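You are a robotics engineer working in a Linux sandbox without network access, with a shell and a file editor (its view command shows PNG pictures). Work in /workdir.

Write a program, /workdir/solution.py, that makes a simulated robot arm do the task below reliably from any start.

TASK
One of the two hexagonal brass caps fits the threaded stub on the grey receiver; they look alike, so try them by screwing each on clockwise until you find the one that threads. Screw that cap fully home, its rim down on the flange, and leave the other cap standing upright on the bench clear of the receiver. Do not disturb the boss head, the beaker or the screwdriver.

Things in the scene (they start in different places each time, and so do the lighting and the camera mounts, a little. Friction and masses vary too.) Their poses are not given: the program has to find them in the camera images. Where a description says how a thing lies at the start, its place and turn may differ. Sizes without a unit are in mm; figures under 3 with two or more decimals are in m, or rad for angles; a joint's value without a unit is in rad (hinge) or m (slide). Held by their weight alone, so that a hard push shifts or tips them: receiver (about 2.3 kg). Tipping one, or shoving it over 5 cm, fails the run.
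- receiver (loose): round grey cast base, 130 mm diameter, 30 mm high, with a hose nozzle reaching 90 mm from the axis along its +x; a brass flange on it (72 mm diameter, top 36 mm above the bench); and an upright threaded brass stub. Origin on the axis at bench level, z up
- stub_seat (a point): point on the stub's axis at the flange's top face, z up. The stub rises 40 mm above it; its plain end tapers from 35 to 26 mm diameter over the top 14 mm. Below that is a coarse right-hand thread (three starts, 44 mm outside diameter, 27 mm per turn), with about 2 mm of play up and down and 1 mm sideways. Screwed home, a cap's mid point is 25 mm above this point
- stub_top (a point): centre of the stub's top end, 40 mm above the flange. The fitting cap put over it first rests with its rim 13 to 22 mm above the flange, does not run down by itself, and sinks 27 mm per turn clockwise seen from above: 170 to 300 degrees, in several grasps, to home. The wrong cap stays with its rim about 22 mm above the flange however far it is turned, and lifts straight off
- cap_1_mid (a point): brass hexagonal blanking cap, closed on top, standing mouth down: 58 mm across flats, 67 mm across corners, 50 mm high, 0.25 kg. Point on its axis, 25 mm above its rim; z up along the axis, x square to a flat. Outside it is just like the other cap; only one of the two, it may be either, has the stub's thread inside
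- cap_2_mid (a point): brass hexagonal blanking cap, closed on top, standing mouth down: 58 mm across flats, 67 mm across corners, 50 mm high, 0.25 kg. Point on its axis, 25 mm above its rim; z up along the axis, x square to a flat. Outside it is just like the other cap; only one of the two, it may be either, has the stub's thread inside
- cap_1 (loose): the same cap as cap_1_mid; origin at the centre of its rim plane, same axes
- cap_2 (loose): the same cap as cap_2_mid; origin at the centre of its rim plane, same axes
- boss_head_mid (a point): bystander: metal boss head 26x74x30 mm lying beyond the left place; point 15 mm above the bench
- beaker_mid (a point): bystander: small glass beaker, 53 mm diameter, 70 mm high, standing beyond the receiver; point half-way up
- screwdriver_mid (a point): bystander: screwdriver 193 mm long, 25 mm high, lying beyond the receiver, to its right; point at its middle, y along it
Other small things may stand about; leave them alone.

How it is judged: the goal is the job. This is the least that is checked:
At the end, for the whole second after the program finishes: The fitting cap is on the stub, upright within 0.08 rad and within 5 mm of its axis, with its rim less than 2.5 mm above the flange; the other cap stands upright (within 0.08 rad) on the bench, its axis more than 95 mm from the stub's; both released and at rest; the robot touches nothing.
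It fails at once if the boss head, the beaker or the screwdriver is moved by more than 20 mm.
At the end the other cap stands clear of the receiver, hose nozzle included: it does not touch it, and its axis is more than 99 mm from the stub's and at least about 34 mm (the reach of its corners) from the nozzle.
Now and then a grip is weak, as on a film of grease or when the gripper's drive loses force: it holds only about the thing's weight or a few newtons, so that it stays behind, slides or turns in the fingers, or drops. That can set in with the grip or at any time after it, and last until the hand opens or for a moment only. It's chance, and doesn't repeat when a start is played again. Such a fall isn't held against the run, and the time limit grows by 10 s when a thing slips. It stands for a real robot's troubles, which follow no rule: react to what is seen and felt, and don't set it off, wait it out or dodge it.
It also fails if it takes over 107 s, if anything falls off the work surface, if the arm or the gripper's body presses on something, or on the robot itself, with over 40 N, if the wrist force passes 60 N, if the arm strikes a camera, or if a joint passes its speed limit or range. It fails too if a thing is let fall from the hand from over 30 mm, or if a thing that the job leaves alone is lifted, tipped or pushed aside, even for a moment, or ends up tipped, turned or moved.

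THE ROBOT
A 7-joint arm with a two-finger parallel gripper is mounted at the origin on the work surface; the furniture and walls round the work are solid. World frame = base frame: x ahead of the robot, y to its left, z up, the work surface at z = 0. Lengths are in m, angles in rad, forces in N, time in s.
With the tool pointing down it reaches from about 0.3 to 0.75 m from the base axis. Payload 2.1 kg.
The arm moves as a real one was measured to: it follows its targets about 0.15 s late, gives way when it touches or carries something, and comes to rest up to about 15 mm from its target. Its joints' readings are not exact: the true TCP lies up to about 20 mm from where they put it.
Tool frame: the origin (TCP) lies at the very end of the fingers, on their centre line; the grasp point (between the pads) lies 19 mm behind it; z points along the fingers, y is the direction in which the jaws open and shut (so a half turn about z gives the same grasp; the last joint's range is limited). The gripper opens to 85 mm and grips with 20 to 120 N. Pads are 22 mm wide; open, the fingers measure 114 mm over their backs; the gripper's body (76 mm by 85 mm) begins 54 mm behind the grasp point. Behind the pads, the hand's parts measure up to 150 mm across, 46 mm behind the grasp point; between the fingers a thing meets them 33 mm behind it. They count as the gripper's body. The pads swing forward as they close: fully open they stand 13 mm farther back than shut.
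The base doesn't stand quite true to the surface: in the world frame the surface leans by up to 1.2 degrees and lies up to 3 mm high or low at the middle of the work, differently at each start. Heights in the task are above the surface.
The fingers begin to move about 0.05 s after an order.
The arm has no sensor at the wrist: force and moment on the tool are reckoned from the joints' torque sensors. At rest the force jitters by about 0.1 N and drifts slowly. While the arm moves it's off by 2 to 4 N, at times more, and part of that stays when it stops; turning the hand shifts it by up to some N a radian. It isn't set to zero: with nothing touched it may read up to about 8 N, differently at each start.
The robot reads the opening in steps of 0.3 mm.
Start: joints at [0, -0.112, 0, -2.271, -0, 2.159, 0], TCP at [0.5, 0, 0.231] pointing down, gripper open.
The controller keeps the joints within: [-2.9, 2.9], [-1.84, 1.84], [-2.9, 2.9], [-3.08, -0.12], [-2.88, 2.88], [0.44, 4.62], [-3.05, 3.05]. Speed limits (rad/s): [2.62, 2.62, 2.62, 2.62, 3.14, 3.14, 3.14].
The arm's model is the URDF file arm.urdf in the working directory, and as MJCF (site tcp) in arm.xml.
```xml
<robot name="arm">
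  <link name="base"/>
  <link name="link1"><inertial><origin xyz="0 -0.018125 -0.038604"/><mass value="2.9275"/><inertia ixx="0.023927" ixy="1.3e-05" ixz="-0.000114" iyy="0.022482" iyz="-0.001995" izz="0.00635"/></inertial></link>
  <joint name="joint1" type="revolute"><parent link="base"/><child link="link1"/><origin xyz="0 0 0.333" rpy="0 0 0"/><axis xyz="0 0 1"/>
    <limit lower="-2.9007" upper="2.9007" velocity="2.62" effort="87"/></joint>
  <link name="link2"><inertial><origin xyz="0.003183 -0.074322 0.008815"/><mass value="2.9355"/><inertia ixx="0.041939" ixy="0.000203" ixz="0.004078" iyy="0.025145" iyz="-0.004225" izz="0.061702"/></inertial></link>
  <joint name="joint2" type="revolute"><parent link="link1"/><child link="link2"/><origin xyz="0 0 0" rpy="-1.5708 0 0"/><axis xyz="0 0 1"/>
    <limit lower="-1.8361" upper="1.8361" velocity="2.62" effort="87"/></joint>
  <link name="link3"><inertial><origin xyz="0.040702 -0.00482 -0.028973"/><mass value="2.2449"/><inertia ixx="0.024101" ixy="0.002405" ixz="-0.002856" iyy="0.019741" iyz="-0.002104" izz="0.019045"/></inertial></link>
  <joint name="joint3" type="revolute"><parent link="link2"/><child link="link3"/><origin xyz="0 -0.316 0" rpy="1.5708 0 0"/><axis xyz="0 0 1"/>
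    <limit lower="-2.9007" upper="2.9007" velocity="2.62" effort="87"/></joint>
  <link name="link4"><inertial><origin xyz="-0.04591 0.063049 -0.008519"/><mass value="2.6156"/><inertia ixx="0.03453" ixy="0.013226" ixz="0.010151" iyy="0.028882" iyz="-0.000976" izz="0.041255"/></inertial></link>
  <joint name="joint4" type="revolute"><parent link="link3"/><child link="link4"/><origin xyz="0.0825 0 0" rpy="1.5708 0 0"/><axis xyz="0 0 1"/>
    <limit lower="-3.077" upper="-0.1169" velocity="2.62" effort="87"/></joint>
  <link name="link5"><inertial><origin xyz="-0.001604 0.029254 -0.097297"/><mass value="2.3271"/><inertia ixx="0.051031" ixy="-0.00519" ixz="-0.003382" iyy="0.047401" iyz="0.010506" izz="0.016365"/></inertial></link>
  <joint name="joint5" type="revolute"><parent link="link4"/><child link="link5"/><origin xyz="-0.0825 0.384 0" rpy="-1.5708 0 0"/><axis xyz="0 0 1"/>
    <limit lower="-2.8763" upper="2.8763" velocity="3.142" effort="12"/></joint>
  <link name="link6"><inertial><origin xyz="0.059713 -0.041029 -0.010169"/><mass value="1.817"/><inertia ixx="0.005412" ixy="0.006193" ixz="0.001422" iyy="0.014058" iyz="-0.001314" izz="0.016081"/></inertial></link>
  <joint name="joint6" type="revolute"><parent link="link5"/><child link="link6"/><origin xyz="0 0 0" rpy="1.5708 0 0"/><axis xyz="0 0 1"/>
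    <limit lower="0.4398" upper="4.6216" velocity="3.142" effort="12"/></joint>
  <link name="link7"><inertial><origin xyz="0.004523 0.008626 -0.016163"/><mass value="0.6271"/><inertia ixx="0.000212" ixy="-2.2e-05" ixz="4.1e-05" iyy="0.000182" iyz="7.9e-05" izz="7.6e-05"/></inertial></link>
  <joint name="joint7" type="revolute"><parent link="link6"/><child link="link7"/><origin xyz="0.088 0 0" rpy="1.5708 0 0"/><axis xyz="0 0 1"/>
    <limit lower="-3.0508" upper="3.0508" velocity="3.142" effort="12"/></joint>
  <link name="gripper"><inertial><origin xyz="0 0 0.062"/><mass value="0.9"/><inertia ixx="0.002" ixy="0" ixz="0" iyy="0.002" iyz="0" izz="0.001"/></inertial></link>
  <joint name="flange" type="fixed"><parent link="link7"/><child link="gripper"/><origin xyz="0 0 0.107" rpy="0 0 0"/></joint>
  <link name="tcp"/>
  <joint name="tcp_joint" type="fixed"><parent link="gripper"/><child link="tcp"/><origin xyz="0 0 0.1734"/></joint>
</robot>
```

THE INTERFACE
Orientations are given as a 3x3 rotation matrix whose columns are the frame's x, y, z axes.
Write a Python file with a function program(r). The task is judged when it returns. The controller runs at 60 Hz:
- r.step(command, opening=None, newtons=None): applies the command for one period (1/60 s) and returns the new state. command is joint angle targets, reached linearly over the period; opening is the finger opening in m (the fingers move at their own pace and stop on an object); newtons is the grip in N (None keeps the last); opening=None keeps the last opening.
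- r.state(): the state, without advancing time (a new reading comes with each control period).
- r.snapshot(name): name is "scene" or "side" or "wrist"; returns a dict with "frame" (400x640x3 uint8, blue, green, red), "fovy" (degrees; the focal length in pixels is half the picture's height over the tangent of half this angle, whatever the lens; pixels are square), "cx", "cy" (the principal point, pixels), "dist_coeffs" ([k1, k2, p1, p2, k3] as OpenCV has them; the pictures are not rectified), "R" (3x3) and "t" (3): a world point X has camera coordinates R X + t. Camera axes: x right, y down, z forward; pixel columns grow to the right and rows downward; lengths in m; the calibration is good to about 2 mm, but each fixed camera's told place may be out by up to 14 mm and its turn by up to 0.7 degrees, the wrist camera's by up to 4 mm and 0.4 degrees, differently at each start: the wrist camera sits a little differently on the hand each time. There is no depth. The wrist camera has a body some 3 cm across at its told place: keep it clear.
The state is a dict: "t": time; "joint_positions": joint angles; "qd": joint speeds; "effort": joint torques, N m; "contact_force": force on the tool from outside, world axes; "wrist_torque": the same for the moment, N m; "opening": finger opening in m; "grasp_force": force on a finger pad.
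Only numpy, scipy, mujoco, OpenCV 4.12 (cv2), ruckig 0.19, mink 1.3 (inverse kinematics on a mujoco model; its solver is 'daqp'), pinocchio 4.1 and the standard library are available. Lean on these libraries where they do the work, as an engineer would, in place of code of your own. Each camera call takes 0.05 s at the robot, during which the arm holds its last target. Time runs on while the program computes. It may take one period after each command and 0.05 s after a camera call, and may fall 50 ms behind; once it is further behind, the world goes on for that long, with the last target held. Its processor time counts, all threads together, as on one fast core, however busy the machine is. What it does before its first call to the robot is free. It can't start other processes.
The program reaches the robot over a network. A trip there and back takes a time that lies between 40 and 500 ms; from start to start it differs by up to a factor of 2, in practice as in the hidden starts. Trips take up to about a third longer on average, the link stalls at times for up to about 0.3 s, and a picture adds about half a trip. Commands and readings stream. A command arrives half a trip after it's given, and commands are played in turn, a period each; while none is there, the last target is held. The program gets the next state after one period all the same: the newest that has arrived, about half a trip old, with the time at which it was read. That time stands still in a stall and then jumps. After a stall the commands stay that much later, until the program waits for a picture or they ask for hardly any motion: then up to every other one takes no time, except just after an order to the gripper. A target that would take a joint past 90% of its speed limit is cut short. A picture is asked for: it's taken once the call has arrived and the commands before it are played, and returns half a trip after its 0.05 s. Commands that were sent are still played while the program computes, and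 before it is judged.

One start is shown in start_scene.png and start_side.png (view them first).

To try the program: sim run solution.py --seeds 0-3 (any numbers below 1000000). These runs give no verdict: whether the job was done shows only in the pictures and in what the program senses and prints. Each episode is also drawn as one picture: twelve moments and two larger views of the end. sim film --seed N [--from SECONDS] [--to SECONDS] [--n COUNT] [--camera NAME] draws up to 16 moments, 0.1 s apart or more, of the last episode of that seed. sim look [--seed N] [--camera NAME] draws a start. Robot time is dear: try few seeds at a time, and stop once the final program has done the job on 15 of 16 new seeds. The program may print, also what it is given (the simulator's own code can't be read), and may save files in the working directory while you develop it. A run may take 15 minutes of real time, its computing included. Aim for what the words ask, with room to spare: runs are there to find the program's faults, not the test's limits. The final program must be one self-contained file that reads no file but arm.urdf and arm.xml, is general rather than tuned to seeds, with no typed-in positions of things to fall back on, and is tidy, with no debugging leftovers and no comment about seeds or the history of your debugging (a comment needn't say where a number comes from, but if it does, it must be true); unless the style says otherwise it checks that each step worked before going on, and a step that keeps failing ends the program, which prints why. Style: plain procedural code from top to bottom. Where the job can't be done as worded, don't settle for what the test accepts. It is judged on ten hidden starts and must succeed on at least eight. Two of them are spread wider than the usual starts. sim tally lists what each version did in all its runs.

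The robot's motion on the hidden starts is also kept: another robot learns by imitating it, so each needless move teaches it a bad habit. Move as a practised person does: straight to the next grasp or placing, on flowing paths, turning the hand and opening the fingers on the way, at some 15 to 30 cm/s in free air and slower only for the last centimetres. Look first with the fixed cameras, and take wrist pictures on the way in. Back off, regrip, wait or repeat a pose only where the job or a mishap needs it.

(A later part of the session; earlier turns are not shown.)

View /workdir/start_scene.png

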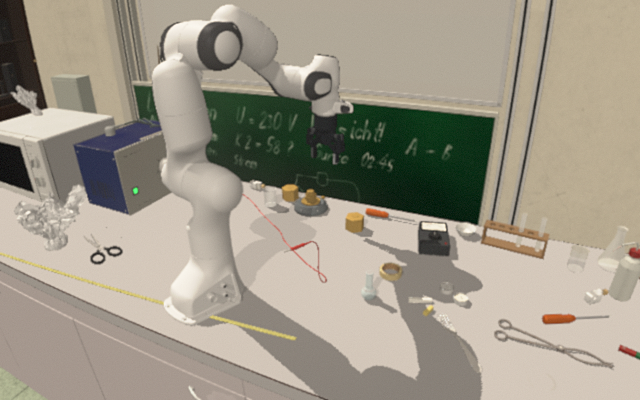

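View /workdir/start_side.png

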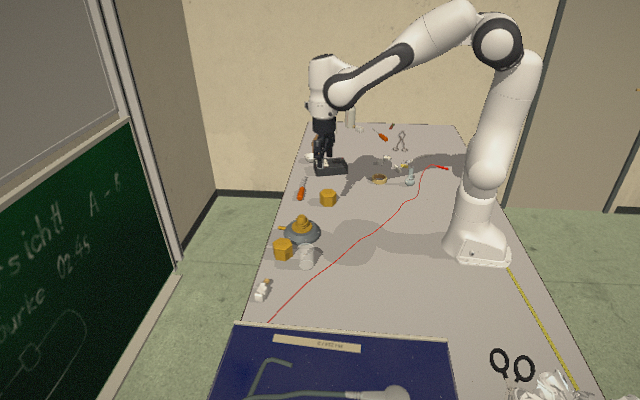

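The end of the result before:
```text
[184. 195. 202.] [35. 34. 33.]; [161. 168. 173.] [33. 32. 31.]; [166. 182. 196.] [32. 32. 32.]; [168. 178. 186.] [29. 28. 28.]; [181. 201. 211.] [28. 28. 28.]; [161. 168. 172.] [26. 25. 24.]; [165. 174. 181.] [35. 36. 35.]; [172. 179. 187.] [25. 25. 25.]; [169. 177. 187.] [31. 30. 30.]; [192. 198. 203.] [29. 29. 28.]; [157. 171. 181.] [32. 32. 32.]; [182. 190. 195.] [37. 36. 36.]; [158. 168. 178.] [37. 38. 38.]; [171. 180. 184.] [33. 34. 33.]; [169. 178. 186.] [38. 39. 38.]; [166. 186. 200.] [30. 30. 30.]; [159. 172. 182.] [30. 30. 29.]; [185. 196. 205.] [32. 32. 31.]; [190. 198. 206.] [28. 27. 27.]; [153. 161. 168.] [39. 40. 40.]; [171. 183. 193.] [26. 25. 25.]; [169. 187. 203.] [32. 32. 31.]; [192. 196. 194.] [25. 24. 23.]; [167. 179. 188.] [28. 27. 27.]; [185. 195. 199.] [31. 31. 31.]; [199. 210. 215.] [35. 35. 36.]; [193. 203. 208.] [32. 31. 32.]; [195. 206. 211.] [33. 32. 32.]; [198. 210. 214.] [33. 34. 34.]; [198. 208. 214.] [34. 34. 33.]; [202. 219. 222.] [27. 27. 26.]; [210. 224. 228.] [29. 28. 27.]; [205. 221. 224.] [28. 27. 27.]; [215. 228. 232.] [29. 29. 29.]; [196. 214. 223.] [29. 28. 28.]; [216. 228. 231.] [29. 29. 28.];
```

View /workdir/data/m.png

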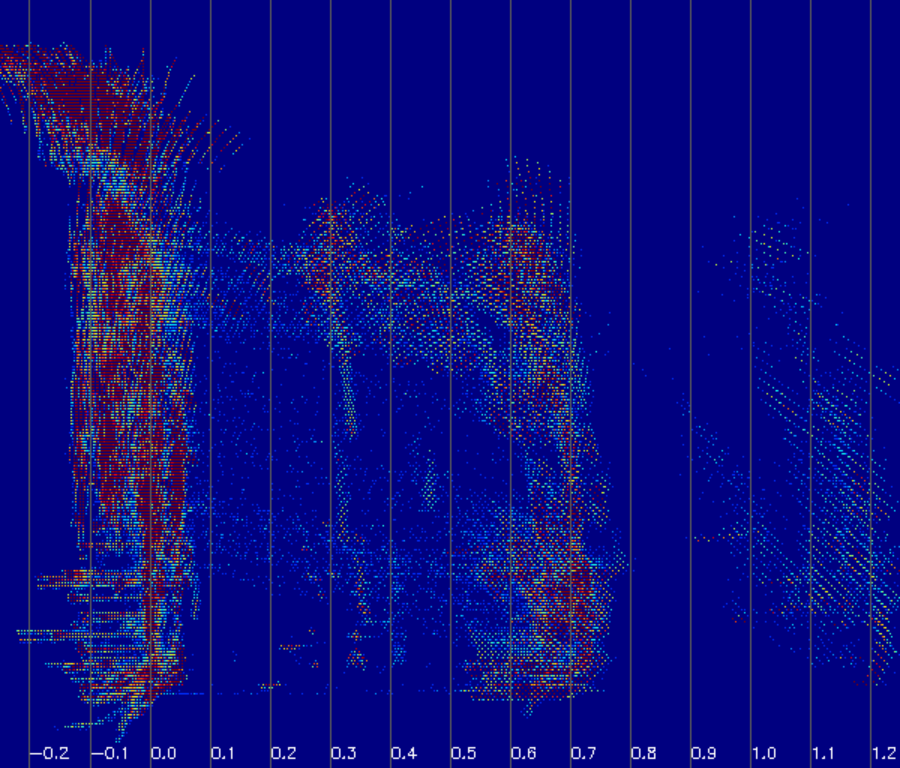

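```bash
cd /workdir; cat > dev/percep.py <<'E'
from types import SimpleNamespace

import cv2
import numpy as np
from scipy.ndimage import gaussian_filter1d, map_coordinates
from scipy.optimize import least_squares
from scipy.spatial.transform import Rotation

cv2.setNumThreads(1)
UP = np.array([0.0, 0.0, 1.0])
CAP_HEIGHT = 0.050
CAP_FLATS = 0.058
FLANGE_TOP = 0.036
STUB_HEIGHT = 0.040


def ring(radius, z, count=32, phase=0.0):
    angles = phase + np.arange(count) * 2 * np.pi / count
    return np.c_[radius * np.cos(angles), radius * np.sin(angles), np.full(count, z)]


CORNER = CAP_FLATS / np.sqrt(3)
CAP = [np.vstack([ring(CORNER, z, 6, np.pi / 6) for z in (0.0, CAP_HEIGHT)])]
STUB = [np.vstack([ring(0.036, 0.030), ring(0.036, FLANGE_TOP)]),
        np.vstack([ring(0.021, FLANGE_TOP, 16), ring(0.021, 0.059, 16)]),
        np.vstack([ring(0.0175, 0.062, 16), ring(0.013, 0.076, 16)])]


def turn(yaw, lean=(0.0, 0.0)):
    """Rotation by yaw about z, then by the small angles `lean` about x and y."""
    c, s = np.cos(yaw), np.sin(yaw)
    return cv2.Rodrigues(np.array([lean[0], lean[1], 0.0]))[0] @ np.array([[c, -s, 0], [s, c, 0], [0, 0, 1]])


def placed(shape, origin, rotation):
    return [part @ rotation.T + origin for part in shape]


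def project(view, points):
    local = (points - view.eye) @ view.R.T
    return view.focal * local[:, :2] / np.maximum(local[:, 2:], 1e-3) + view.centre


def sight_line(view, pixel):
    ray = view.R.T @ np.append((pixel - view.centre) / view.focal, 1.0)
    return ray / np.linalg.norm(ray)


def sample(image, pixels):
    grid = np.float32(pixels).reshape(len(pixels), -1, 2)
    return cv2.remap(image, grid, None, cv2.INTER_LINEAR, borderMode=cv2.BORDER_CONSTANT)


def make_view(shot, name, white=None):
    rows, cols = shot["frame"].shape[:2]
    focal = rows / 2 / np.tan(np.radians(shot["fovy"]) / 2)
    K = np.array([[focal, 0, shot["cx"]], [0, focal, shot["cy"]], [0, 0, 1]])
    image = np.float32(cv2.undistort(shot["frame"], K, shot["dist_coeffs"]))
    view = SimpleNamespace(name=name, image=image, focal=focal, centre=K[:2, 2], R=shot["R"], eye=-shot["R"].T @ shot["t"])
    if white is None:
        bench = np.mgrid[0.3:0.55:12j, -0.3:0.3:20j, 0:0:1j].reshape(3, -1).T
        colours = sample(image, project(view, bench))[:, 0]
        white = np.median(colours[colours[:, 1] >= np.median(colours[:, 1])], axis=0)
    view.white = white
    blue, green, red = cv2.split(cv2.log(cv2.GaussianBlur(image, (3, 3), 0.6) + 4) - np.log(white + 4))
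    view.warmth, view.redness = red - blue, red - green
    view.brass = (view.warmth > (0.22 if name == "wrist" else 0.45)) & (view.redness < 0.33 * view.warmth + 0.06) & (view.redness > -0.06) & (image[..., 2] > 42)
    view.brass = cv2.morphologyEx(np.uint8(view.brass), cv2.MORPH_OPEN, np.ones((3, 3), np.uint8))
    return view


def hulls(view, parts):
    out = []
    for part in parts:
        pixels = project(view, part)
        out.append(pixels[cv2.convexHull(np.float32(pixels), returnPoints=False)[:, 0]])
    return out


def distance(view, parts, pixels):
    """Signed distance (pixels, positive outside) to the silhouette of convex parts."""
    nearest = np.full(len(pixels), np.inf)
    for hull in hulls(view, parts):
        edges = np.roll(hull, -1, axis=0) - hull
        normals = edges[:, ::-1] * [1, -1] / np.linalg.norm(edges, axis=1, keepdims=True)
        nearest = np.minimum(nearest, (pixels @ normals.T - np.sum(hull * normals, axis=1)).max(axis=1))
    return nearest


def silhouette(view, parts):
    mask = np.zeros(view.brass.shape, np.uint8)
    for hull in hulls(view, parts):
        cv2.fillConvexPoly(mask, np.int32(np.round(hull * 16)), 1, shift=4)
    return mask


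def outline(view, contour):
    """Sub-pixel points along a brass blob's border, less those where the hand or the frame cuts it off."""
    pixels = contour[:, 0].astype(float)
    tangents = gaussian_filter1d(pixels, 2.0, axis=0, order=1, mode="wrap")
    normals = tangents[:, ::-1] * [-1, 1] / (np.linalg.norm(tangents, axis=1, keepdims=True) + 1e-9)
    steps = np.linspace(-1.5, 2.5, 9)
    colours = sample(view.image, pixels[:, None] + steps[:, None] * normals[:, None])
    change = colours[:, 0] - colours[:, -1]
    inside = np.einsum("nkc,nc->nk", colours - colours[:, -1:], change) / (np.sum(change ** 2, axis=1, keepdims=True) + 1)
    edge = pixels + normals * (steps[0] + np.trapezoid(np.clip(inside, 0, 1), steps, axis=1))[:, None]
    beyond = sample(view.image, pixels + 3.5 * normals)[:, 0]
    return edge, beyond.max(axis=1) > 0.22 * view.white.max()


def blobs(view):
    found = []
    for contour in cv2.findContours(view.brass, cv2.RETR_EXTERNAL, cv2.CHAIN_APPROX_NONE)[0]:
        m = cv2.moments(contour)
        if m["m00"] > 60:
            found.append(SimpleNamespace(contour=contour, centre=np.array([m["m10"], m["m01"]]) / m["m00"], area=m["m00"]))
    return found


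def sightings(view, shape, base=0.0):
    """For each brass blob: where `shape` would have to stand to make it, and how well it would match."""
    found = []
    middle = np.vstack(shape).mean(axis=0)
    for blob in blobs(view):
        ray = sight_line(view, blob.centre)
        if ray[2] > -0.1:
            continue
        origin = view.eye + ray * (base + middle[2] - view.eye[2]) / ray[2] - middle
        if origin[0] < 0.15 or not 0.25 < np.hypot(*origin[:2]) < 0.8:
            continue
        x, y, w, h = cv2.boundingRect(blob.contour)
        box = np.s_[max(y - h, 0):y + 2 * h, max(x - w, 0):x + 2 * w]
        seen = cv2.drawContours(np.zeros_like(view.brass), [blob.contour], 0, 1, -1)[box] & view.brass[box]
        best = (0, 0)
        for yaw in np.radians([0, 20, 40] if shape is CAP else [0]):
            model = silhouette(view, placed(shape, origin, turn(yaw)))[box]
            best = max(best, (np.count_nonzero(model & seen) / np.count_nonzero(model | seen), yaw))
        found.append(SimpleNamespace(view=view, blob=blob, shape=shape, ray=ray, origin=origin, middle=origin + middle, match=best[0], yaw=best[1]))
    return found


def fit(residual, guess, spread):
    """Robust least squares on pixel residuals, with a prior of the given spread about the guess."""
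    guess, spread = np.array(guess, float), np.array(spread, float)
    x = np.zeros(len(guess))
    for scale in (3.0, 0.5):
        def cost(x):
            e = residual(guess + x * spread) / scale
            return np.r_[scale * np.sign(e) * np.sqrt(np.log1p(e * e)), x]
        x = least_squares(cost, x, method="lm", xtol=1e-3, ftol=1e-3, max_nfev=150).x
    return guess + x * spread
E
cat > dev/t1.py <<'E'
import sys,pickle,glob,time; sys.path.insert(0,'dev')
from percep import *
np.set_printoptions(precision=3,suppress=True,linewidth=170)
ds=[pickle.load(open(f,'rb')) for f in sorted(glob.glob('data/start_*.pkl'))]
for i,d in enumerate(ds):
    t0=time.process_time();out=''
    for n in ('wrist','side','scene'):
        v=make_view(d[n],n)
        a=sightings(v,CAP);b=sightings(v,STUB)
        out+='\n   %6s '%n+' '.join('%s c%.2f s%.2f'%((x if x.match>y.match else y).origin[:2],x.match,y.match) for x,y in zip(a,b) if max(x.match,y.match)>.4)
    print(i,round(time.process_time()-t0,3),out)
E
python3 dev/t1.py
```

```text
0 0.316 
    wrist [ 0.564 -0.007] c0.86 s0.83 [0.547 0.262] c0.83 s0.77 [ 0.387 -0.244] c0.87 s0.77
     side [0.535 0.258] c0.86 s0.76 [0.546 0.003] c0.66 s0.78 [ 0.378 -0.237] c0.86 s0.74
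    scene [ 0.361 -0.229] c0.75 s0.74 [ 0.526 -0.   ] c0.60 s0.74 [0.523 0.267] c0.80 s0.68
1 0.093 
    wrist [ 0.544 -0.088] c0.86 s0.82 [ 0.496 -0.326] c0.90 s0.76 [0.482 0.245] c0.89 s0.78
     side [0.455 0.265] c0.82 s0.73 [ 0.507 -0.033] c0.62 s0.75 [ 0.466 -0.257] c0.75 s0.74
    scene [ 0.482 -0.3  ] c0.76 s0.76 [ 0.526 -0.074] c0.54 s0.68 [0.49  0.268] c0.73 s0.73
2 0.089 
    wrist [ 0.552 -0.26 ] c0.90 s0.77 [ 0.539 -0.019] c0.86 s0.86 [0.479 0.197] c0.89 s0.77
     side [0.456 0.204] c0.87 s0.75 [0.51  0.003] c0.67 s0.79 [ 0.526 -0.232] c0.87 s0.76
    scene [ 0.536 -0.229] c0.79 s0.75 [ 0.519 -0.006] c0.60 s0.76 [0.469 0.212] c0.77 s0.75
3 0.097 
    wrist [ 0.586 -0.001] c0.86 s0.81 [0.458 0.263] c0.89 s0.78 [ 0.43 -0.15] c0.89 s0.78
     side [0.452 0.283] c0.84 s0.72 [0.57  0.042] c0.67 s0.78 [ 0.428 -0.101] c0.83 s0.77
    scene [ 0.376 -0.151] c0.75 s0.75 [0.56  0.024] c0.67 s0.80 [0.443 0.288] c0.77 s0.75
4 0.083 
    wrist [ 0.489 -0.254] c0.89 s0.78 [0.458 0.179] c0.88 s0.77 [ 0.448 -0.1  ] c0.84 s0.87
     side [0.439 0.16 ] c0.83 s0.73 [ 0.454 -0.201] c0.45 s0.35
    scene [ 0.493 -0.231] c0.81 s0.76 [ 0.445 -0.098] c0.60 s0.77 [0.428 0.15 ] c0.74 s0.74
5 0.099 
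    wrist [ 0.588 -0.189] c0.90 s0.77 [0.506 0.167] c0.89 s0.77 [ 0.478 -0.075] c0.83 s0.87
     side [0.493 0.168] c0.83 s0.73 [ 0.465 -0.059] c0.68 s0.77 [ 0.568 -0.167] c0.86 s0.80
    scene [ 0.589 -0.139] c0.82 s0.76 [ 0.479 -0.043] c0.61 s0.74 [0.509 0.202] c0.75 s0.74
6 0.092 
    wrist [0.556 0.014] c0.86 s0.83 [0.541 0.201] c0.89 s0.75 [ 0.376 -0.241] c0.86 s0.77
     side [0.515 0.242] c0.76 s0.70 [0.527 0.075] c0.63 s0.75 [ 0.369 -0.176] c0.73 s0.73
    scene [ 0.377 -0.202] c0.80 s0.75 [0.545 0.042] c0.64 s0.77 [0.541 0.236] c0.88 s0.71
7 0.092 
    wrist [0.59  0.154] c0.84 s0.73 [0.567 0.004] c0.86 s0.83 [ 0.537 -0.167] c0.90 s0.77
     side [0.585 0.156] c0.61 s0.60 [0.547 0.033] c0.63 s0.77 [ 0.523 -0.135] c0.78 s0.74
    scene [ 0.471 -0.175] c0.73 s0.74 [0.533 0.009] c0.60 s0.74 [0.575 0.162] c0.84 s0.70
8 0.092 
    wrist [ 0.567 -0.244] c0.90 s0.77 [ 0.53  -0.084] c0.87 s0.84 [0.496 0.203] c0.88 s0.76
     side [0.498 0.211] c0.81 s0.72 [ 0.558 -0.163] c0.41 s0.32
    scene [ 0.517 -0.234] c0.82 s0.77 [ 0.472 -0.09 ] c0.61 s0.76 [0.441 0.185] c0.77 s0.74
9 0.083 
    wrist [0.512 0.322] c0.89 s0.78 [0.491 0.116] c0.86 s0.85 [ 0.441 -0.234] c0.89 s0.77
     side [0.499 0.339] c0.85 s0.73 [0.479 0.135] c0.70 s0.81 [ 0.441 -0.208] c0.84 s0.78
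    scene [ 0.433 -0.212] c0.75 s0.71 [0.465 0.104] c0.56 s0.68
10 0.088 
    wrist [0.488 0.049] c0.84 s0.89 [ 0.489 -0.262] c0.90 s0.77 [0.465 0.204] c0.89 s0.79
     side [ 0.46  -0.169] c0.73 s0.73
    scene [ 0.495 -0.221] c0.81 s0.75 [0.498 0.082] c0.57 s0.73 [0.482 0.244] c0.77 s0.76
11 0.08 
    wrist [0.58  0.024] c0.86 s0.82 [0.512 0.19 ] c0.89 s0.78 [ 0.471 -0.169] c0.89 s0.78
     side [0.49  0.189] c0.83 s0.73 [0.549 0.039] c0.66 s0.77 [ 0.453 -0.155] c0.80 s0.75
    scene [ 0.463 -0.15 ] c0.79 s0.75 [0.564 0.034] c0.68 s0.79 [0.505 0.198] c0.76 s0.73
12 0.093 
    wrist [0.573 0.312] c0.89 s0.78 [ 0.575 -0.164] c0.91 s0.77 [0.452 0.049] c0.82 s0.92
     side [0.562 0.324] c0.86 s0.73 [0.446 0.074] c0.70 s0.78 [ 0.567 -0.141] c0.87 s0.77
    scene [ 0.566 -0.117] c0.81 s0.76 [0.443 0.083] c0.61 s0.73 [0.571 0.359] c0.85 s0.70
13 0.075 
    wrist [0.469 0.29 ] c0.88 s0.77 [ 0.46  -0.011] c0.79 s0.93 [ 0.46 -0.32] c0.90 s0.78
     side [0.444 0.308] c0.86 s0.73 [0.436 0.029] c0.68 s0.78 [ 0.435 -0.265] c0.82 s0.76
    scene [ 0.434 -0.309] c0.80 s0.77 [ 0.441 -0.013] c0.64 s0.78 [0.463 0.298] c0.74 s0.73
14 0.087 
    wrist [ 0.559 -0.302] c0.89 s0.75 [0.539 0.185] c0.89 s0.76 [0.532 0.017] c0.85 s0.86
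     side [0.531 0.176] c0.84 s0.73 [0.528 0.018] c0.68 s0.81 [ 0.555 -0.298] c0.93 s0.77
    scene [ 0.543 -0.261] c0.79 s0.73 [0.517 0.029] c0.64 s0.76 [0.53  0.199] c0.82 s0.74
15 0.101 
    wrist [ 0.524 -0.016] c0.85 s0.86 [ 0.496 -0.273] c0.90 s0.77 [0.489 0.145] c0.90 s0.80
     side [0.474 0.134] c0.83 s0.73 [ 0.51  -0.012] c0.67 s0.80 [ 0.485 -0.266] c0.87 s0.77
    scene [ 0.485 -0.238] c0.78 s0.77 [0.514 0.008] c0.64 s0.78 [0.482 0.169] c0.78 s0.76
16 0.109 
    wrist [0.566 0.169] c0.91 s0.78 [ 0.559 -0.058] c0.85 s0.82 [ 0.456 -0.295] c0.89 s0.78
     side [0.54  0.188] c0.86 s0.77 [ 0.529 -0.013] c0.64 s0.76 [ 0.44  -0.241] c0.81 s0.78
    scene [ 0.451 -0.275] c0.81 s0.77 [ 0.543 -0.051] c0.58 s0.74 [0.575 0.188] c0.66 s0.60
17 0.104 
    wrist [0.54  0.184] c0.90 s0.77 [0.523 0.005] c0.86 s0.87 [ 0.506 -0.135] c0.89 s0.78
     side [0.536 0.197] c0.88 s0.76 [0.523 0.035] c0.64 s0.77 [ 0.507 -0.102] c0.82 s0.75
    scene [ 0.464 -0.112] c0.74 s0.72 [0.471 0.01 ] c0.56 s0.71 [0.495 0.193] c0.83 s0.75
18 0.105 
    wrist [ 0.569 -0.055] c0.86 s0.82 [0.557 0.264] c0.90 s0.77 [ 0.475 -0.303] c0.89 s0.77
     side [0.521 0.281] c0.81 s0.72 [ 0.527 -0.018] c0.64 s0.77 [ 0.446 -0.261] c0.80 s0.76
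    scene [ 0.498 -0.253] c0.86 s0.77 [ 0.584 -0.014] c0.66 s0.79 [0.586 0.311] c0.86 s0.67
19 0.068 
    wrist [0.531 0.287] c0.90 s0.78 [ 0.501 -0.083] c0.84 s0.85 [ 0.405 -0.259] c0.88 s0.78
     side [0.527 0.293] c0.86 s0.74 [ 0.502 -0.074] c0.67 s0.77 [ 0.412 -0.248] c0.85 s0.74
    scene [ 0.413 -0.237] c0.86 s0.78 [ 0.504 -0.076] c0.63 s0.80 [0.539 0.299] c0.87 s0.72
20 0.073 
    wrist [0.539 0.298] c0.90 s0.76 [0.515 0.021] c0.86 s0.87 [ 0.471 -0.228] c0.88 s0.77
     side [0.517 0.31 ] c0.77 s0.68 [0.492 0.046] c0.64 s0.76 [ 0.449 -0.2  ] c0.74 s0.72
    scene [ 0.43  -0.215] c0.72 s0.71 [0.467 0.012] c0.55 s0.66 [0.5  0.29] c0.81 s0.71
21 0.071 
    wrist [ 0.623 -0.212] c0.85 s0.71 [0.534 0.154] c0.90 s0.78 [ 0.523 -0.058] c0.84 s0.85
     side [0.513 0.164] c0.89 s0.76 [ 0.506 -0.035] c0.68 s0.80 [ 0.601 -0.179] c0.81 s0.76
    scene [ 0.615 -0.172] c0.86 s0.78 [ 0.514 -0.041] c0.63 s0.77 [0.525 0.169] c0.79 s0.76
22 0.076 
    wrist [ 0.572 -0.028] c0.86 s0.82 [0.537 0.355] c0.89 s0.77 [ 0.452 -0.211] c0.89 s0.79
     side [0.532 0.347] c0.85 s0.73 [ 0.559 -0.015] c0.65 s0.78 [ 0.449 -0.194] c0.83 s0.77
    scene [ 0.418 -0.188] c0.79 s0.77 [ 0.534 -0.01 ] c0.66 s0.79 [0.513 0.37 ] c0.88 s0.70
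23 0.099 
    wrist [ 0.512 -0.27 ] c0.89 s0.77 [ 0.51  -0.109] c0.85 s0.83 [0.455 0.112] c0.89 s0.83
     side [0.433 0.128] c0.83 s0.73 [ 0.482 -0.076] c0.65 s0.76 [ 0.486 -0.235] c0.79 s0.74
    scene [ 0.481 -0.261] c0.79 s0.74 [ 0.475 -0.115] c0.59 s0.74 [0.401 0.068] c0.75 s0.75
```

```bash
cd /workdir; cat > dev/t2.py <<'E'
import sys,pickle,glob,time; sys.path.insert(0,'dev')
from percep import *
ds=[pickle.load(open(f,'rb')) for f in sorted(glob.glob('data/start_*.pkl'))]
rows=[]
for i,n in ((4,'side'),(8,'side'),(10,'side'),(9,'scene')):
    v=make_view(ds[i][n],n);print(v.white)
    im=np.uint8(v.image);m=im.copy();m[v.brass>0]=(255,0,255)
    rows.append(cv2.resize(np.hstack([im[150:290,220:440],m[150:290,220:440]]),None,fx=2.5,fy=2.5))
cv2.imwrite('data/m.png',np.hstack([np.vstack(rows[:2]),np.vstack(rows[2:])]))
E
python3 dev/t2.py
```

View /workdir/data/m.png

```text
[196.97266 221.57031 233.1084 ]
[177.8086  189.80273 197.35986]
[182.36719 203.15527 215.2373 ]
[221.83398 226.49219 229.2461 ]
```

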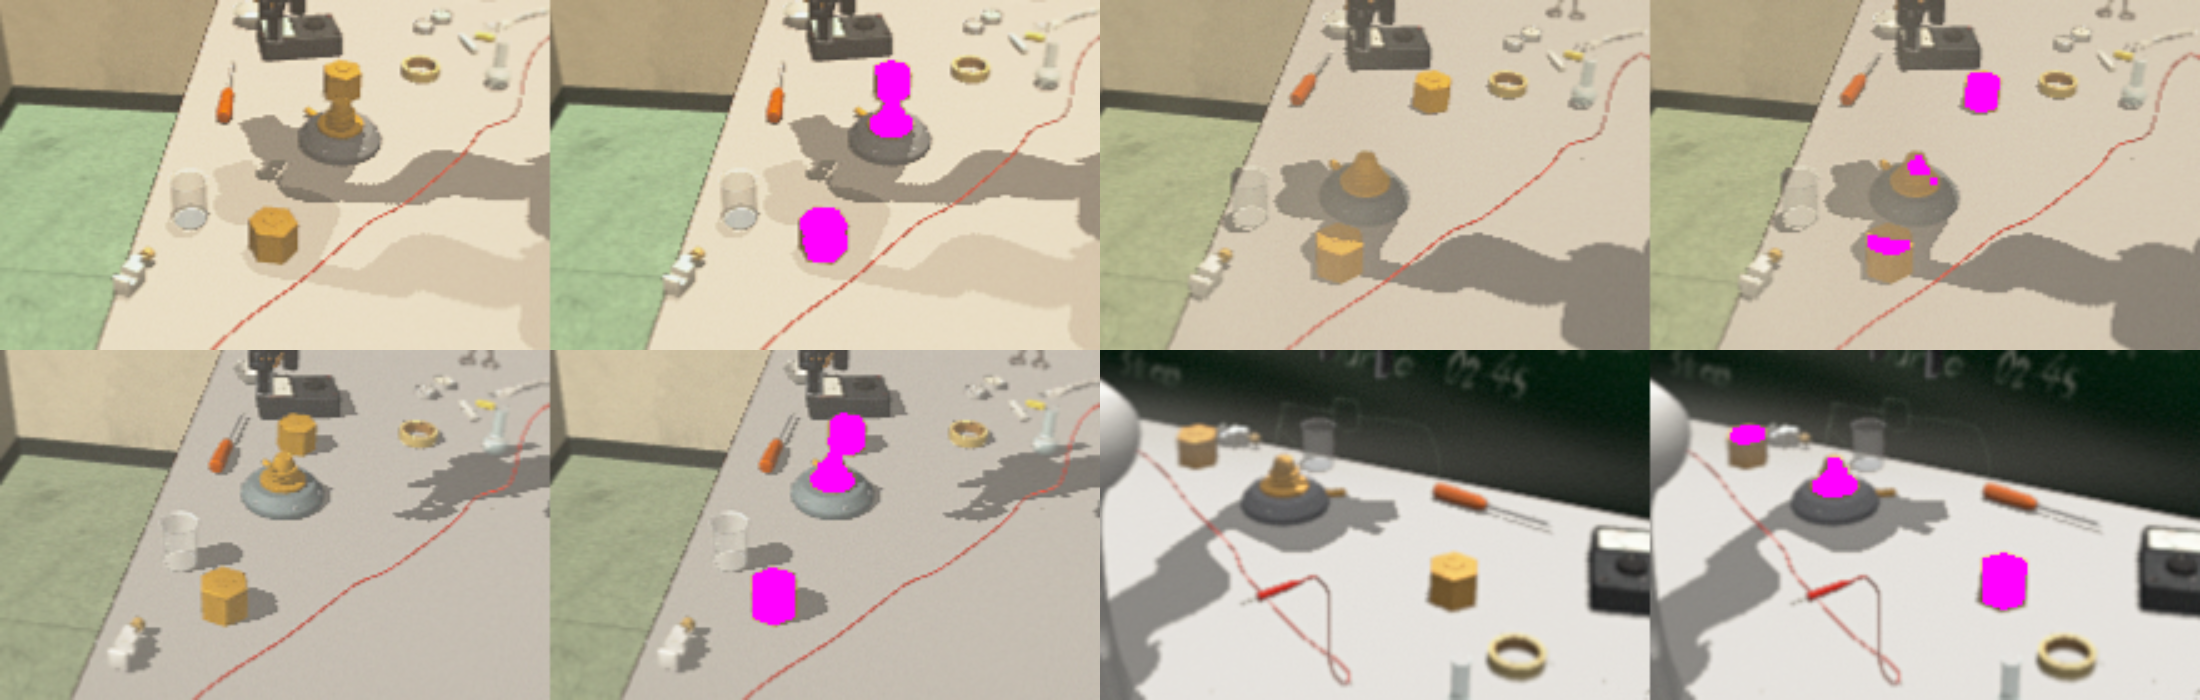

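```bash
cd /workdir; python3 - <<'E'
s=open('dev/percep.py').read()
s=s.replace('(0.22 if name == "wrist" else 0.45)','0.23')
a=s.index('def sightings'); b=s.index('def fit(')
s=s[:a]+'''def centroid(mask):
    m = cv2.moments(mask)
    return np.array([m["m10"], m["m01"]]) / max(m["m00"], 1)


def sightings(view, shape, base=0.0):
    """For each brass blob: where `shape` would have to stand to make it, and how well it would match."""
    found = []
    middle = np.vstack(shape).mean(axis=0)

    def origin_behind(pixel):
        ray = sight_line(view, pixel)
        return view.eye + ray * (base + middle[2] - view.eye[2]) / min(ray[2], -0.01) - middle

    for blob in blobs(view):
        origin = origin_behind(blob.centre)
        if origin[0] < 0.15 or not 0.25 < np.hypot(*origin[:2]) < 0.8:
            continue
        x, y, w, h = cv2.boundingRect(blob.contour)
        box = np.s_[max(y - h, 0):y + 2 * h, max(x - w, 0):x + 2 * w]
        seen = cv2.drawContours(np.zeros_like(view.brass), [blob.contour], 0, 1, -1)[box] & view.brass[box]
        origin = origin_behind(blob.centre + centroid(seen) - centroid(silhouette(view, placed(shape, origin, np.eye(3)))[box]))
        best = (0, 0)
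        for yaw in np.radians([0, 15, 30, 45] if shape is CAP else [0]):
            model = silhouette(view, placed(shape, origin, turn(yaw)))[box]
            best = max(best, (np.count_nonzero(model & seen) / np.count_nonzero(model | seen), yaw))
        found.append(SimpleNamespace(view=view, blob=blob, shape=shape, origin=origin, middle=origin + middle, match=best[0], yaw=best[1]))
    return found


'''+s[b:]
open('dev/percep.py','w').write(s)
E
python3 dev/t1.py | sed 's/\[[^]]*\]//g' | paste - - - -
cat > dev/t3.py <<'E'
import sys,pickle,glob,time; sys.path.insert(0,'dev')
from percep import *
np.set_printoptions(precision=2,suppress=True,linewidth=190)
ds=[pickle.load(open(f,'rb'))['wrist'] for f in sorted(glob.glob('data/start_*.pkl'))[:12]]
for f in sorted(glob.glob('data/p1_*')): ds+=pickle.load(open(f,'rb'))[1][2:]
for i,d in enumerate(ds):
    v=make_view(d,'wrist');print(i)
    for x,y in zip(sightings(v,CAP),sightings(v,STUB)):
        s=x if x.match>y.match else y
        if s.match<.6: continue
        pts,ok=outline(v,s.blob.contour);pts=pts[ok]
        t0=time.process_time()
        res=lambda p:distance(v,placed(s.shape,p[:3],turn(p[3],p[4:])),pts)
        p=fit(res,np.r_[s.origin,s.yaw,0,0],[.02,.02,.02,.3,.03,.03]);e=res(p)
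        print('   ','cap ' if s is x else 'stub','%.2f'%s.match,p[:3]*1e3,np.degrees(p[3:]),'n',len(pts),len(ok),'med %.2f inl %.2f'%(np.median(abs(e)),np.mean(abs(e)<.7)),'%.0f ms'%(1e3*(time.process_time()-t0)))
E
python3 dev/t3.py
```

```text
0 0.167 	    wrist  c0.88 s0.98  c0.87 s0.79  c0.93 s0.81	     side  c0.93 s0.76  c0.70 s0.91  c0.54 s0.47	    scene  c0.41 s0.46  c0.85 s0.75  c0.68 s0.90  c0.85 s0.63
1 0.139 	    wrist  c0.87 s0.95  c0.96 s0.77  c0.97 s0.84	     side  c0.88 s0.78  c0.68 s0.83  c0.46 s0.54  c0.86 s0.73	    scene  c0.42 s0.48  c0.89 s0.76  c0.67 s0.88  c0.87 s0.66
2 0.144 	    wrist  c0.96 s0.81  c0.88 s0.98  c0.94 s0.85	     side  c0.91 s0.78  c0.70 s0.91  c0.44 s0.50  c0.90 s0.74	    scene  c0.43 s0.48  c0.87 s0.74  c0.71 s0.89  c0.89 s0.74
3 0.158 	    wrist  c0.87 s0.98  c0.95 s0.84  c0.95 s0.87	     side  c0.90 s0.79  c0.74 s0.87  c0.89 s0.76  c0.43 s0.51	    scene  c0.50 s0.57  c0.83 s0.75  c0.74 s0.92  c0.90 s0.71
4 0.138 	    wrist  c0.96 s0.82  c0.95 s0.86  c0.88 s0.98	     side  c0.92 s0.77  c0.47 s0.36  c0.40 s0.47	    scene  c0.90 s0.76  c0.68 s0.90  c0.88 s0.76
5 0.144 	    wrist  c0.97 s0.82  c0.98 s0.85  c0.85 s0.95	     side  c0.90 s0.75  c0.71 s0.93  c0.88 s0.75  c0.46 s0.52	    scene  c0.44 s0.50  c0.90 s0.72  c0.68 s0.91  c0.92 s0.73
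6 0.119 	    wrist  c0.89 s0.99  c0.90 s0.83  c0.96 s0.81	     side  c0.84 s0.76  c0.69 s0.84  c0.60 s0.53	    scene  c0.45 s0.52  c0.90 s0.73  c0.71 s0.92  c0.95 s0.68
7 0.139 	    wrist  c0.86 s0.77  c0.88 s0.95  c0.97 s0.85	     side  c0.89 s0.80  c0.71 s0.84  c0.87 s0.77	    scene  c0.38 s0.43  c0.86 s0.72  c0.71 s0.88  c0.90 s0.69
8 0.136 	    wrist  c0.97 s0.81  c0.88 s0.99  c0.93 s0.85	     side  c0.89 s0.76  c0.48 s0.53  c0.42 s0.32	    scene  c0.48 s0.55  c0.90 s0.73  c0.65 s0.86  c0.84 s0.69
9 0.101 	    wrist  c0.93 s0.81  c0.89 s0.98  c0.97 s0.81	     side  c0.91 s0.78  c0.73 s0.94  c0.93 s0.73  c0.45 s0.52	    scene  c0.41 s0.47  c0.84 s0.73  c0.65 s0.86  c0.84 s0.68
10 0.118 	    wrist  c0.85 s0.99  c0.95 s0.80  c0.96 s0.87	     side  c0.84 s0.76  c0.67 s0.83  c0.43 s0.50  c0.87 s0.72	    scene  c0.43 s0.49  c0.92 s0.74  c0.68 s0.90  c0.92 s0.73
11 0.107 	    wrist  c0.88 s0.98  c0.97 s0.86  c0.97 s0.85	     side  c0.93 s0.76  c0.71 s0.89  c0.88 s0.75  c0.48 s0.55	    scene  c0.44 s0.50  c0.90 s0.74  c0.71 s0.92  c0.87 s0.65
12 0.095 	    wrist  c0.93 s0.81  c0.97 s0.83  c0.82 s0.99	     side  c0.92 s0.78  c0.72 s0.94  c0.89 s0.73  c0.48 s0.53	    scene  c0.38 s0.44  c0.91 s0.75  c0.71 s0.92  c0.94 s0.67
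13 0.111 	    wrist  c0.94 s0.80  c0.79 s0.99  c0.95 s0.81	     side  c0.91 s0.80  c0.74 s0.87  c0.45 s0.53  c0.90 s0.75	    scene  c0.42 s0.49  c0.88 s0.77  c0.70 s0.90  c0.86 s0.72
14 0.118 	    wrist  c0.95 s0.78  c0.94 s0.84  c0.86 s0.96	     side  c0.91 s0.74  c0.74 s0.96  c0.46 s0.54  c0.93 s0.74	    scene  c0.43 s0.49  c0.91 s0.75  c0.70 s0.94  c0.90 s0.68
15 0.114 	    wrist  c0.86 s0.97  c0.98 s0.80  c0.97 s0.88	     side  c0.92 s0.76  c0.71 s0.91  c0.47 s0.54  c0.95 s0.75	    scene  c0.91 s0.72  c0.72 s0.95  c0.93 s0.71
16 0.103 	    wrist  c0.97 s0.85  c0.87 s0.95  c0.96 s0.81	     side  c0.90 s0.78  c0.71 s0.86  c0.44 s0.50  c0.90 s0.76	    scene  c0.41 s0.48  c0.90 s0.76  c0.68 s0.91  c0.88 s0.69
17 0.119 	    wrist  c0.95 s0.85  c0.87 s0.98  c0.96 s0.86	     side  c0.94 s0.77  c0.73 s0.86  c0.87 s0.73  c0.45 s0.51	    scene  c0.42 s0.47  c0.81 s0.64  c0.63 s0.83  c0.92 s0.72
18 0.129 	    wrist  c0.87 s0.95  c0.95 s0.82  c0.96 s0.80	     side  c0.91 s0.76  c0.69 s0.88  c0.47 s0.53  c0.89 s0.75	    scene  c0.44 s0.50  c0.94 s0.76  c0.70 s0.92  c0.95 s0.67
19 0.138 	    wrist  c0.95 s0.83  c0.87 s0.95  c0.95 s0.83	     side  c0.92 s0.77  c0.70 s0.92  c0.48 s0.38	    scene  c0.48 s0.56  c0.94 s0.77  c0.69 s0.95  c0.97 s0.72
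20 0.144 	    wrist  c0.91 s0.79  c0.87 s0.99  c0.96 s0.82	     side  c0.88 s0.76  c0.68 s0.86  c0.84 s0.72  c0.39 s0.46	    scene  c0.36 s0.42  c0.85 s0.77  c0.64 s0.83  c0.92 s0.69
21 0.128 	    wrist  c0.87 s0.73  c0.98 s0.87  c0.86 s0.93	     side  c0.93 s0.80  c0.48 s0.54	    scene  c0.49 s0.54  c0.93 s0.74  c0.69 s0.94  c0.91 s0.74
22 0.13 	    wrist  c0.88 s0.97  c0.95 s0.77  c0.95 s0.86	     side  c0.93 s0.78  c0.71 s0.91  c0.90 s0.76  c0.41 s0.50	    scene  c0.39 s0.46  c0.85 s0.74  c0.70 s0.91  c0.94 s0.70
23 0.143 	    wrist  c0.97 s0.79  c0.87 s0.96  c0.96 s0.88	     side  c0.92 s0.80  c0.71 s0.90  c0.44 s0.51  c0.93 s0.74	    scene  c0.49 s0.56  c0.91 s0.73  c0.67 s0.86  c0.88 s0.74
0
    stub 0.98 [559.6   -6.85   6.59] [-0.53 -1.29 -0.98] n 160 160 med 0.13 inl 0.93 61 ms
    cap  0.87 [547.12 254.66  -0.33] [17.74 -0.58 -3.53] n 219 219 med 0.30 inl 0.77 34 ms
    cap  0.93 [ 391.39 -239.99   -0.02] [52.98 -2.56 -4.2 ] n 228 228 med 0.16 inl 0.93 30 ms
1
    stub 0.95 [538.29 -82.61  11.98] [ 0.14 -0.26 -0.81] n 166 166 med 0.09 inl 0.97 48 ms
    cap  0.96 [ 494.63 -313.03    8.8 ] [11.22 -1.29 -1.57] n 220 221 med 0.35 inl 0.97 33 ms
    cap  0.97 [481.89 238.77   3.38] [13.01  0.27 -1.14] n 198 198 med 0.18 inl 0.97 25 ms
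2
    cap  0.96 [ 548.58 -248.94    8.26] [49.66 -0.26 -1.01] n 189 189 med 0.17 inl 0.98 32 ms
    stub 0.98 [535.12 -18.51   6.47] [-0.43 -0.86  0.67] n 165 165 med 0.14 inl 0.97 60 ms
    cap  0.94 [478.36 193.1    0.54] [-1.39  0.62 -0.89] n 186 186 med 0.13 inl 0.95 30 ms
3
    stub 0.98 [580.62  -0.51   5.06] [-5.06  0.17  0.47] n 156 156 med 0.18 inl 0.96 99 ms
    cap  0.95 [459.12 259.07  -0.95] [19.94  0.75 -1.61] n 207 207 med 0.17 inl 0.98 25 ms
    cap  0.95 [ 432.38 -146.12    0.94] [ 5.34 -1.5  -1.77] n 191 191 med 0.09 inl 0.99 27 ms
4
    cap  0.96 [ 489.47 -245.02    5.77] [28.23 -0.9  -1.96] n 203 203 med 0.22 inl 0.97 35 ms
    cap  0.95 [459.18 173.8    2.31] [42.61  1.11 -0.85] n 188 188 med 0.16 inl 0.98 28 ms
    stub 0.98 [ 449.51 -102.01    5.24] [ 0.3   1.34 -0.59] n 182 182 med 0.13 inl 0.99 53 ms
5
    cap  0.97 [ 581.94 -178.84   11.18] [-2.23 -0.13 -1.18] n 159 171 med 0.11 inl 0.98 35 ms
    cap  0.98 [504.59 159.71   8.11] [31.05  1.18 -1.63] n 178 178 med 0.08 inl 0.97 31 ms
    stub 0.95 [479.12 -75.05  11.73] [-1.51  0.39 -0.08] n 177 177 med 0.09 inl 0.99 73 ms
6
    stub 0.99 [551.75  13.59   3.94] [-1.67 -0.77  1.62] n 159 159 med 0.12 inl 1.00 91 ms
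    cap  0.90 [538.83 199.35  -2.  ] [37.13  1.93  1.  ] n 186 186 med 0.25 inl 0.78 49 ms
    cap  0.96 [ 379.76 -232.18    6.69] [-4.36 -2.48 -1.12] n 233 233 med 0.18 inl 1.00 39 ms
7
    cap  0.86 [589.13 146.84   5.62] [-10.22  -0.55  -1.96] n 139 160 med 0.14 inl 0.86 44 ms
    stub 0.95 [561.5    4.03   8.65] [-1.27  0.08  0.22] n 162 162 med 0.15 inl 0.96 49 ms
    cap  0.97 [ 534.67 -159.86    7.44] [46.68 -0.47 -3.06] n 172 172 med 0.13 inl 0.99 25 ms
8
    cap  0.97 [ 565.58 -237.84    2.76] [42.86 -0.71 -2.22] n 181 181 med 0.20 inl 0.99 32 ms
    stub 0.99 [527.59 -81.15   3.72] [-0.28  0.24  0.3 ] n 164 164 med 0.12 inl 0.99 50 ms
    cap  0.93 [498.49 201.79  -4.89] [28.21  0.54 -2.78] n 183 183 med 0.15 inl 0.99 32 ms
9
    cap  0.93 [513.9  322.31  -6.15] [10.11 -1.36 -1.56] n 204 204 med 0.17 inl 0.95 27 ms
    stub 0.98 [490.56 110.95   2.73] [-0.02 -2.58 -0.96] n 172 172 med 0.15 inl 0.99 53 ms
    cap  0.97 [ 442.46 -223.2    10.96] [ 2.97 -3.59 -2.18] n 215 215 med 0.15 inl 1.00 26 ms
10
    stub 0.99 [490.11  49.17   4.71] [-0.08 -0.2  -0.08] n 170 170 med 0.11 inl 0.98 52 ms
    cap  0.95 [ 487.22 -252.58    7.07] [ 9.7  -2.29 -0.83] n 204 204 med 0.15 inl 0.95 39 ms
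    cap  0.96 [466.29 200.34   0.95] [28.44  1.11 -1.29] n 193 193 med 0.14 inl 1.00 20 ms
11
    stub 0.98 [573.97  22.95   6.97] [-3.78 -0.48  0.62] n 156 156 med 0.15 inl 0.97 72 ms
    cap  0.97 [510.74 183.3    5.6 ] [15.96  1.04 -1.85] n 178 178 med 0.16 inl 0.99 24 ms
    cap  0.97 [ 470.84 -162.23    8.33] [17.61 -2.18 -1.05] n 189 189 med 0.10 inl 0.98 19 ms
12
    cap  0.93 [539.21 239.28  -1.44] [17.95 -0.43 -1.69] n 179 179 med 0.18 inl 0.99 26 ms
    cap  0.97 [ 536.64 -170.83    9.07] [32.54 -2.65 -1.19] n 176 176 med 0.15 inl 1.00 20 ms
    stub 0.98 [484.82  93.72   2.05] [ 0.1  -1.81 -0.31] n 172 172 med 0.15 inl 0.98 46 ms
13
    cap  0.97 [ 530.73 -170.08    6.62] [32.95 -0.29 -1.69] n 210 210 med 0.14 inl 1.00 21 ms
14
    stub 0.75 [536.1  223.24   2.52] [-3.25  1.19  1.55] n 162 225 med 2.55 inl 0.32 156 ms
    stub 0.83 [483.57  95.36   5.53] [-5.88 -0.34 -1.12] n 157 207 med 0.15 inl 0.87 50 ms
    cap  0.96 [ 535.66 -168.58    8.45] [32.81 -2.91 -0.13] n 287 287 med 0.10 inl 1.00 25 ms
15
    cap  0.89 [ 534.63 -169.66    5.85] [31.76 -1.24  0.83] n 221 249 med 0.27 inl 0.81 24 ms
    stub 0.98 [483.15  95.49   4.43] [ 4.76 -1.29 -0.94] n 247 247 med 0.15 inl 0.92 76 ms
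    cap  0.85 [536.14 240.31   3.27] [18.36 -0.09 -0.47] n 184 320 med 0.08 inl 1.00 33 ms
16
    stub 0.80 [486.06 100.57   7.25] [ 6.18 -0.26 -0.79] n 190 210 med 0.22 inl 0.74 81 ms
    cap  0.95 [539.73 245.72   5.95] [18.58 -0.93 -2.16] n 225 225 med 0.10 inl 0.90 27 ms
17
    cap  0.96 [ 536.45 -168.46    6.69] [33.75 -0.86 -1.59] n 282 282 med 0.22 inl 0.83 41 ms
    cap  0.94 [536.69 243.    -1.44] [18.42 -0.82 -1.6 ] n 265 265 med 0.27 inl 0.89 35 ms
    stub 0.99 [482.89  96.28   3.4 ] [-0.46 -1.64 -1.14] n 253 253 med 0.14 inl 0.97 65 ms
18
    cap  0.96 [537.85 256.88  -0.01] [12.72  0.33 -1.71] n 185 185 med 0.19 inl 0.97 30 ms
    cap  0.96 [ 532.82 -226.15    0.57] [ 3.25 -0.91 -1.37] n 184 184 med 0.14 inl 0.97 30 ms
    stub 0.99 [465.25 -34.86   0.25] [ 1.57  0.34 -0.27] n 175 175 med 0.11 inl 1.00 84 ms
19
    cap  0.95 [ 527.86 -227.16    0.87] [ 4.37  0.08 -2.28] n 210 212 med 0.12 inl 0.98 23 ms
20
    stub 0.68 [537.58 234.3    3.92] [-5.24  0.55  2.61] n 157 231 med 2.29 inl 0.34 111 ms
    stub 0.92 [466.89 -36.15   0.03] [-0.8  -0.08 -1.43] n 195 224 med 0.28 inl 0.79 44 ms
    cap  0.97 [ 535.72 -227.21    0.97] [ 4.4  -1.1  -1.67] n 317 317 med 0.24 inl 0.87 26 ms
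21
    cap  0.79 [ 536.46 -226.97   -1.14] [ 4.9   0.34 -1.35] n 192 251 med 0.21 inl 0.96 24 ms
    stub 0.98 [469.41 -33.6    1.97] [ 3.35  0.02 -1.64] n 214 214 med 0.32 inl 0.69 58 ms
    cap  0.74 [539.61 255.39   5.32] [13.53  0.63 -0.95] n 141 273 med 0.08 inl 0.99 24 ms
22
    cap  0.97 [538.87 263.53   8.6 ] [13.1   0.37 -2.83] n 227 227 med 0.07 inl 1.00 21 ms
23
    cap  0.84 [ 531.49 -221.49    3.1 ] [ 3.66 -0.37 -1.87] n 187 259 med 0.19 inl 0.98 28 ms
    cap  0.97 [534.88 260.46   0.71] [13.33  0.08 -1.31] n 280 280 med 0.34 inl 0.89 23 ms
    stub 0.99 [463.95 -31.34   0.46] [-0.07  2.17 -1.42] n 260 260 med 0.16 inl 0.99 49 ms
```

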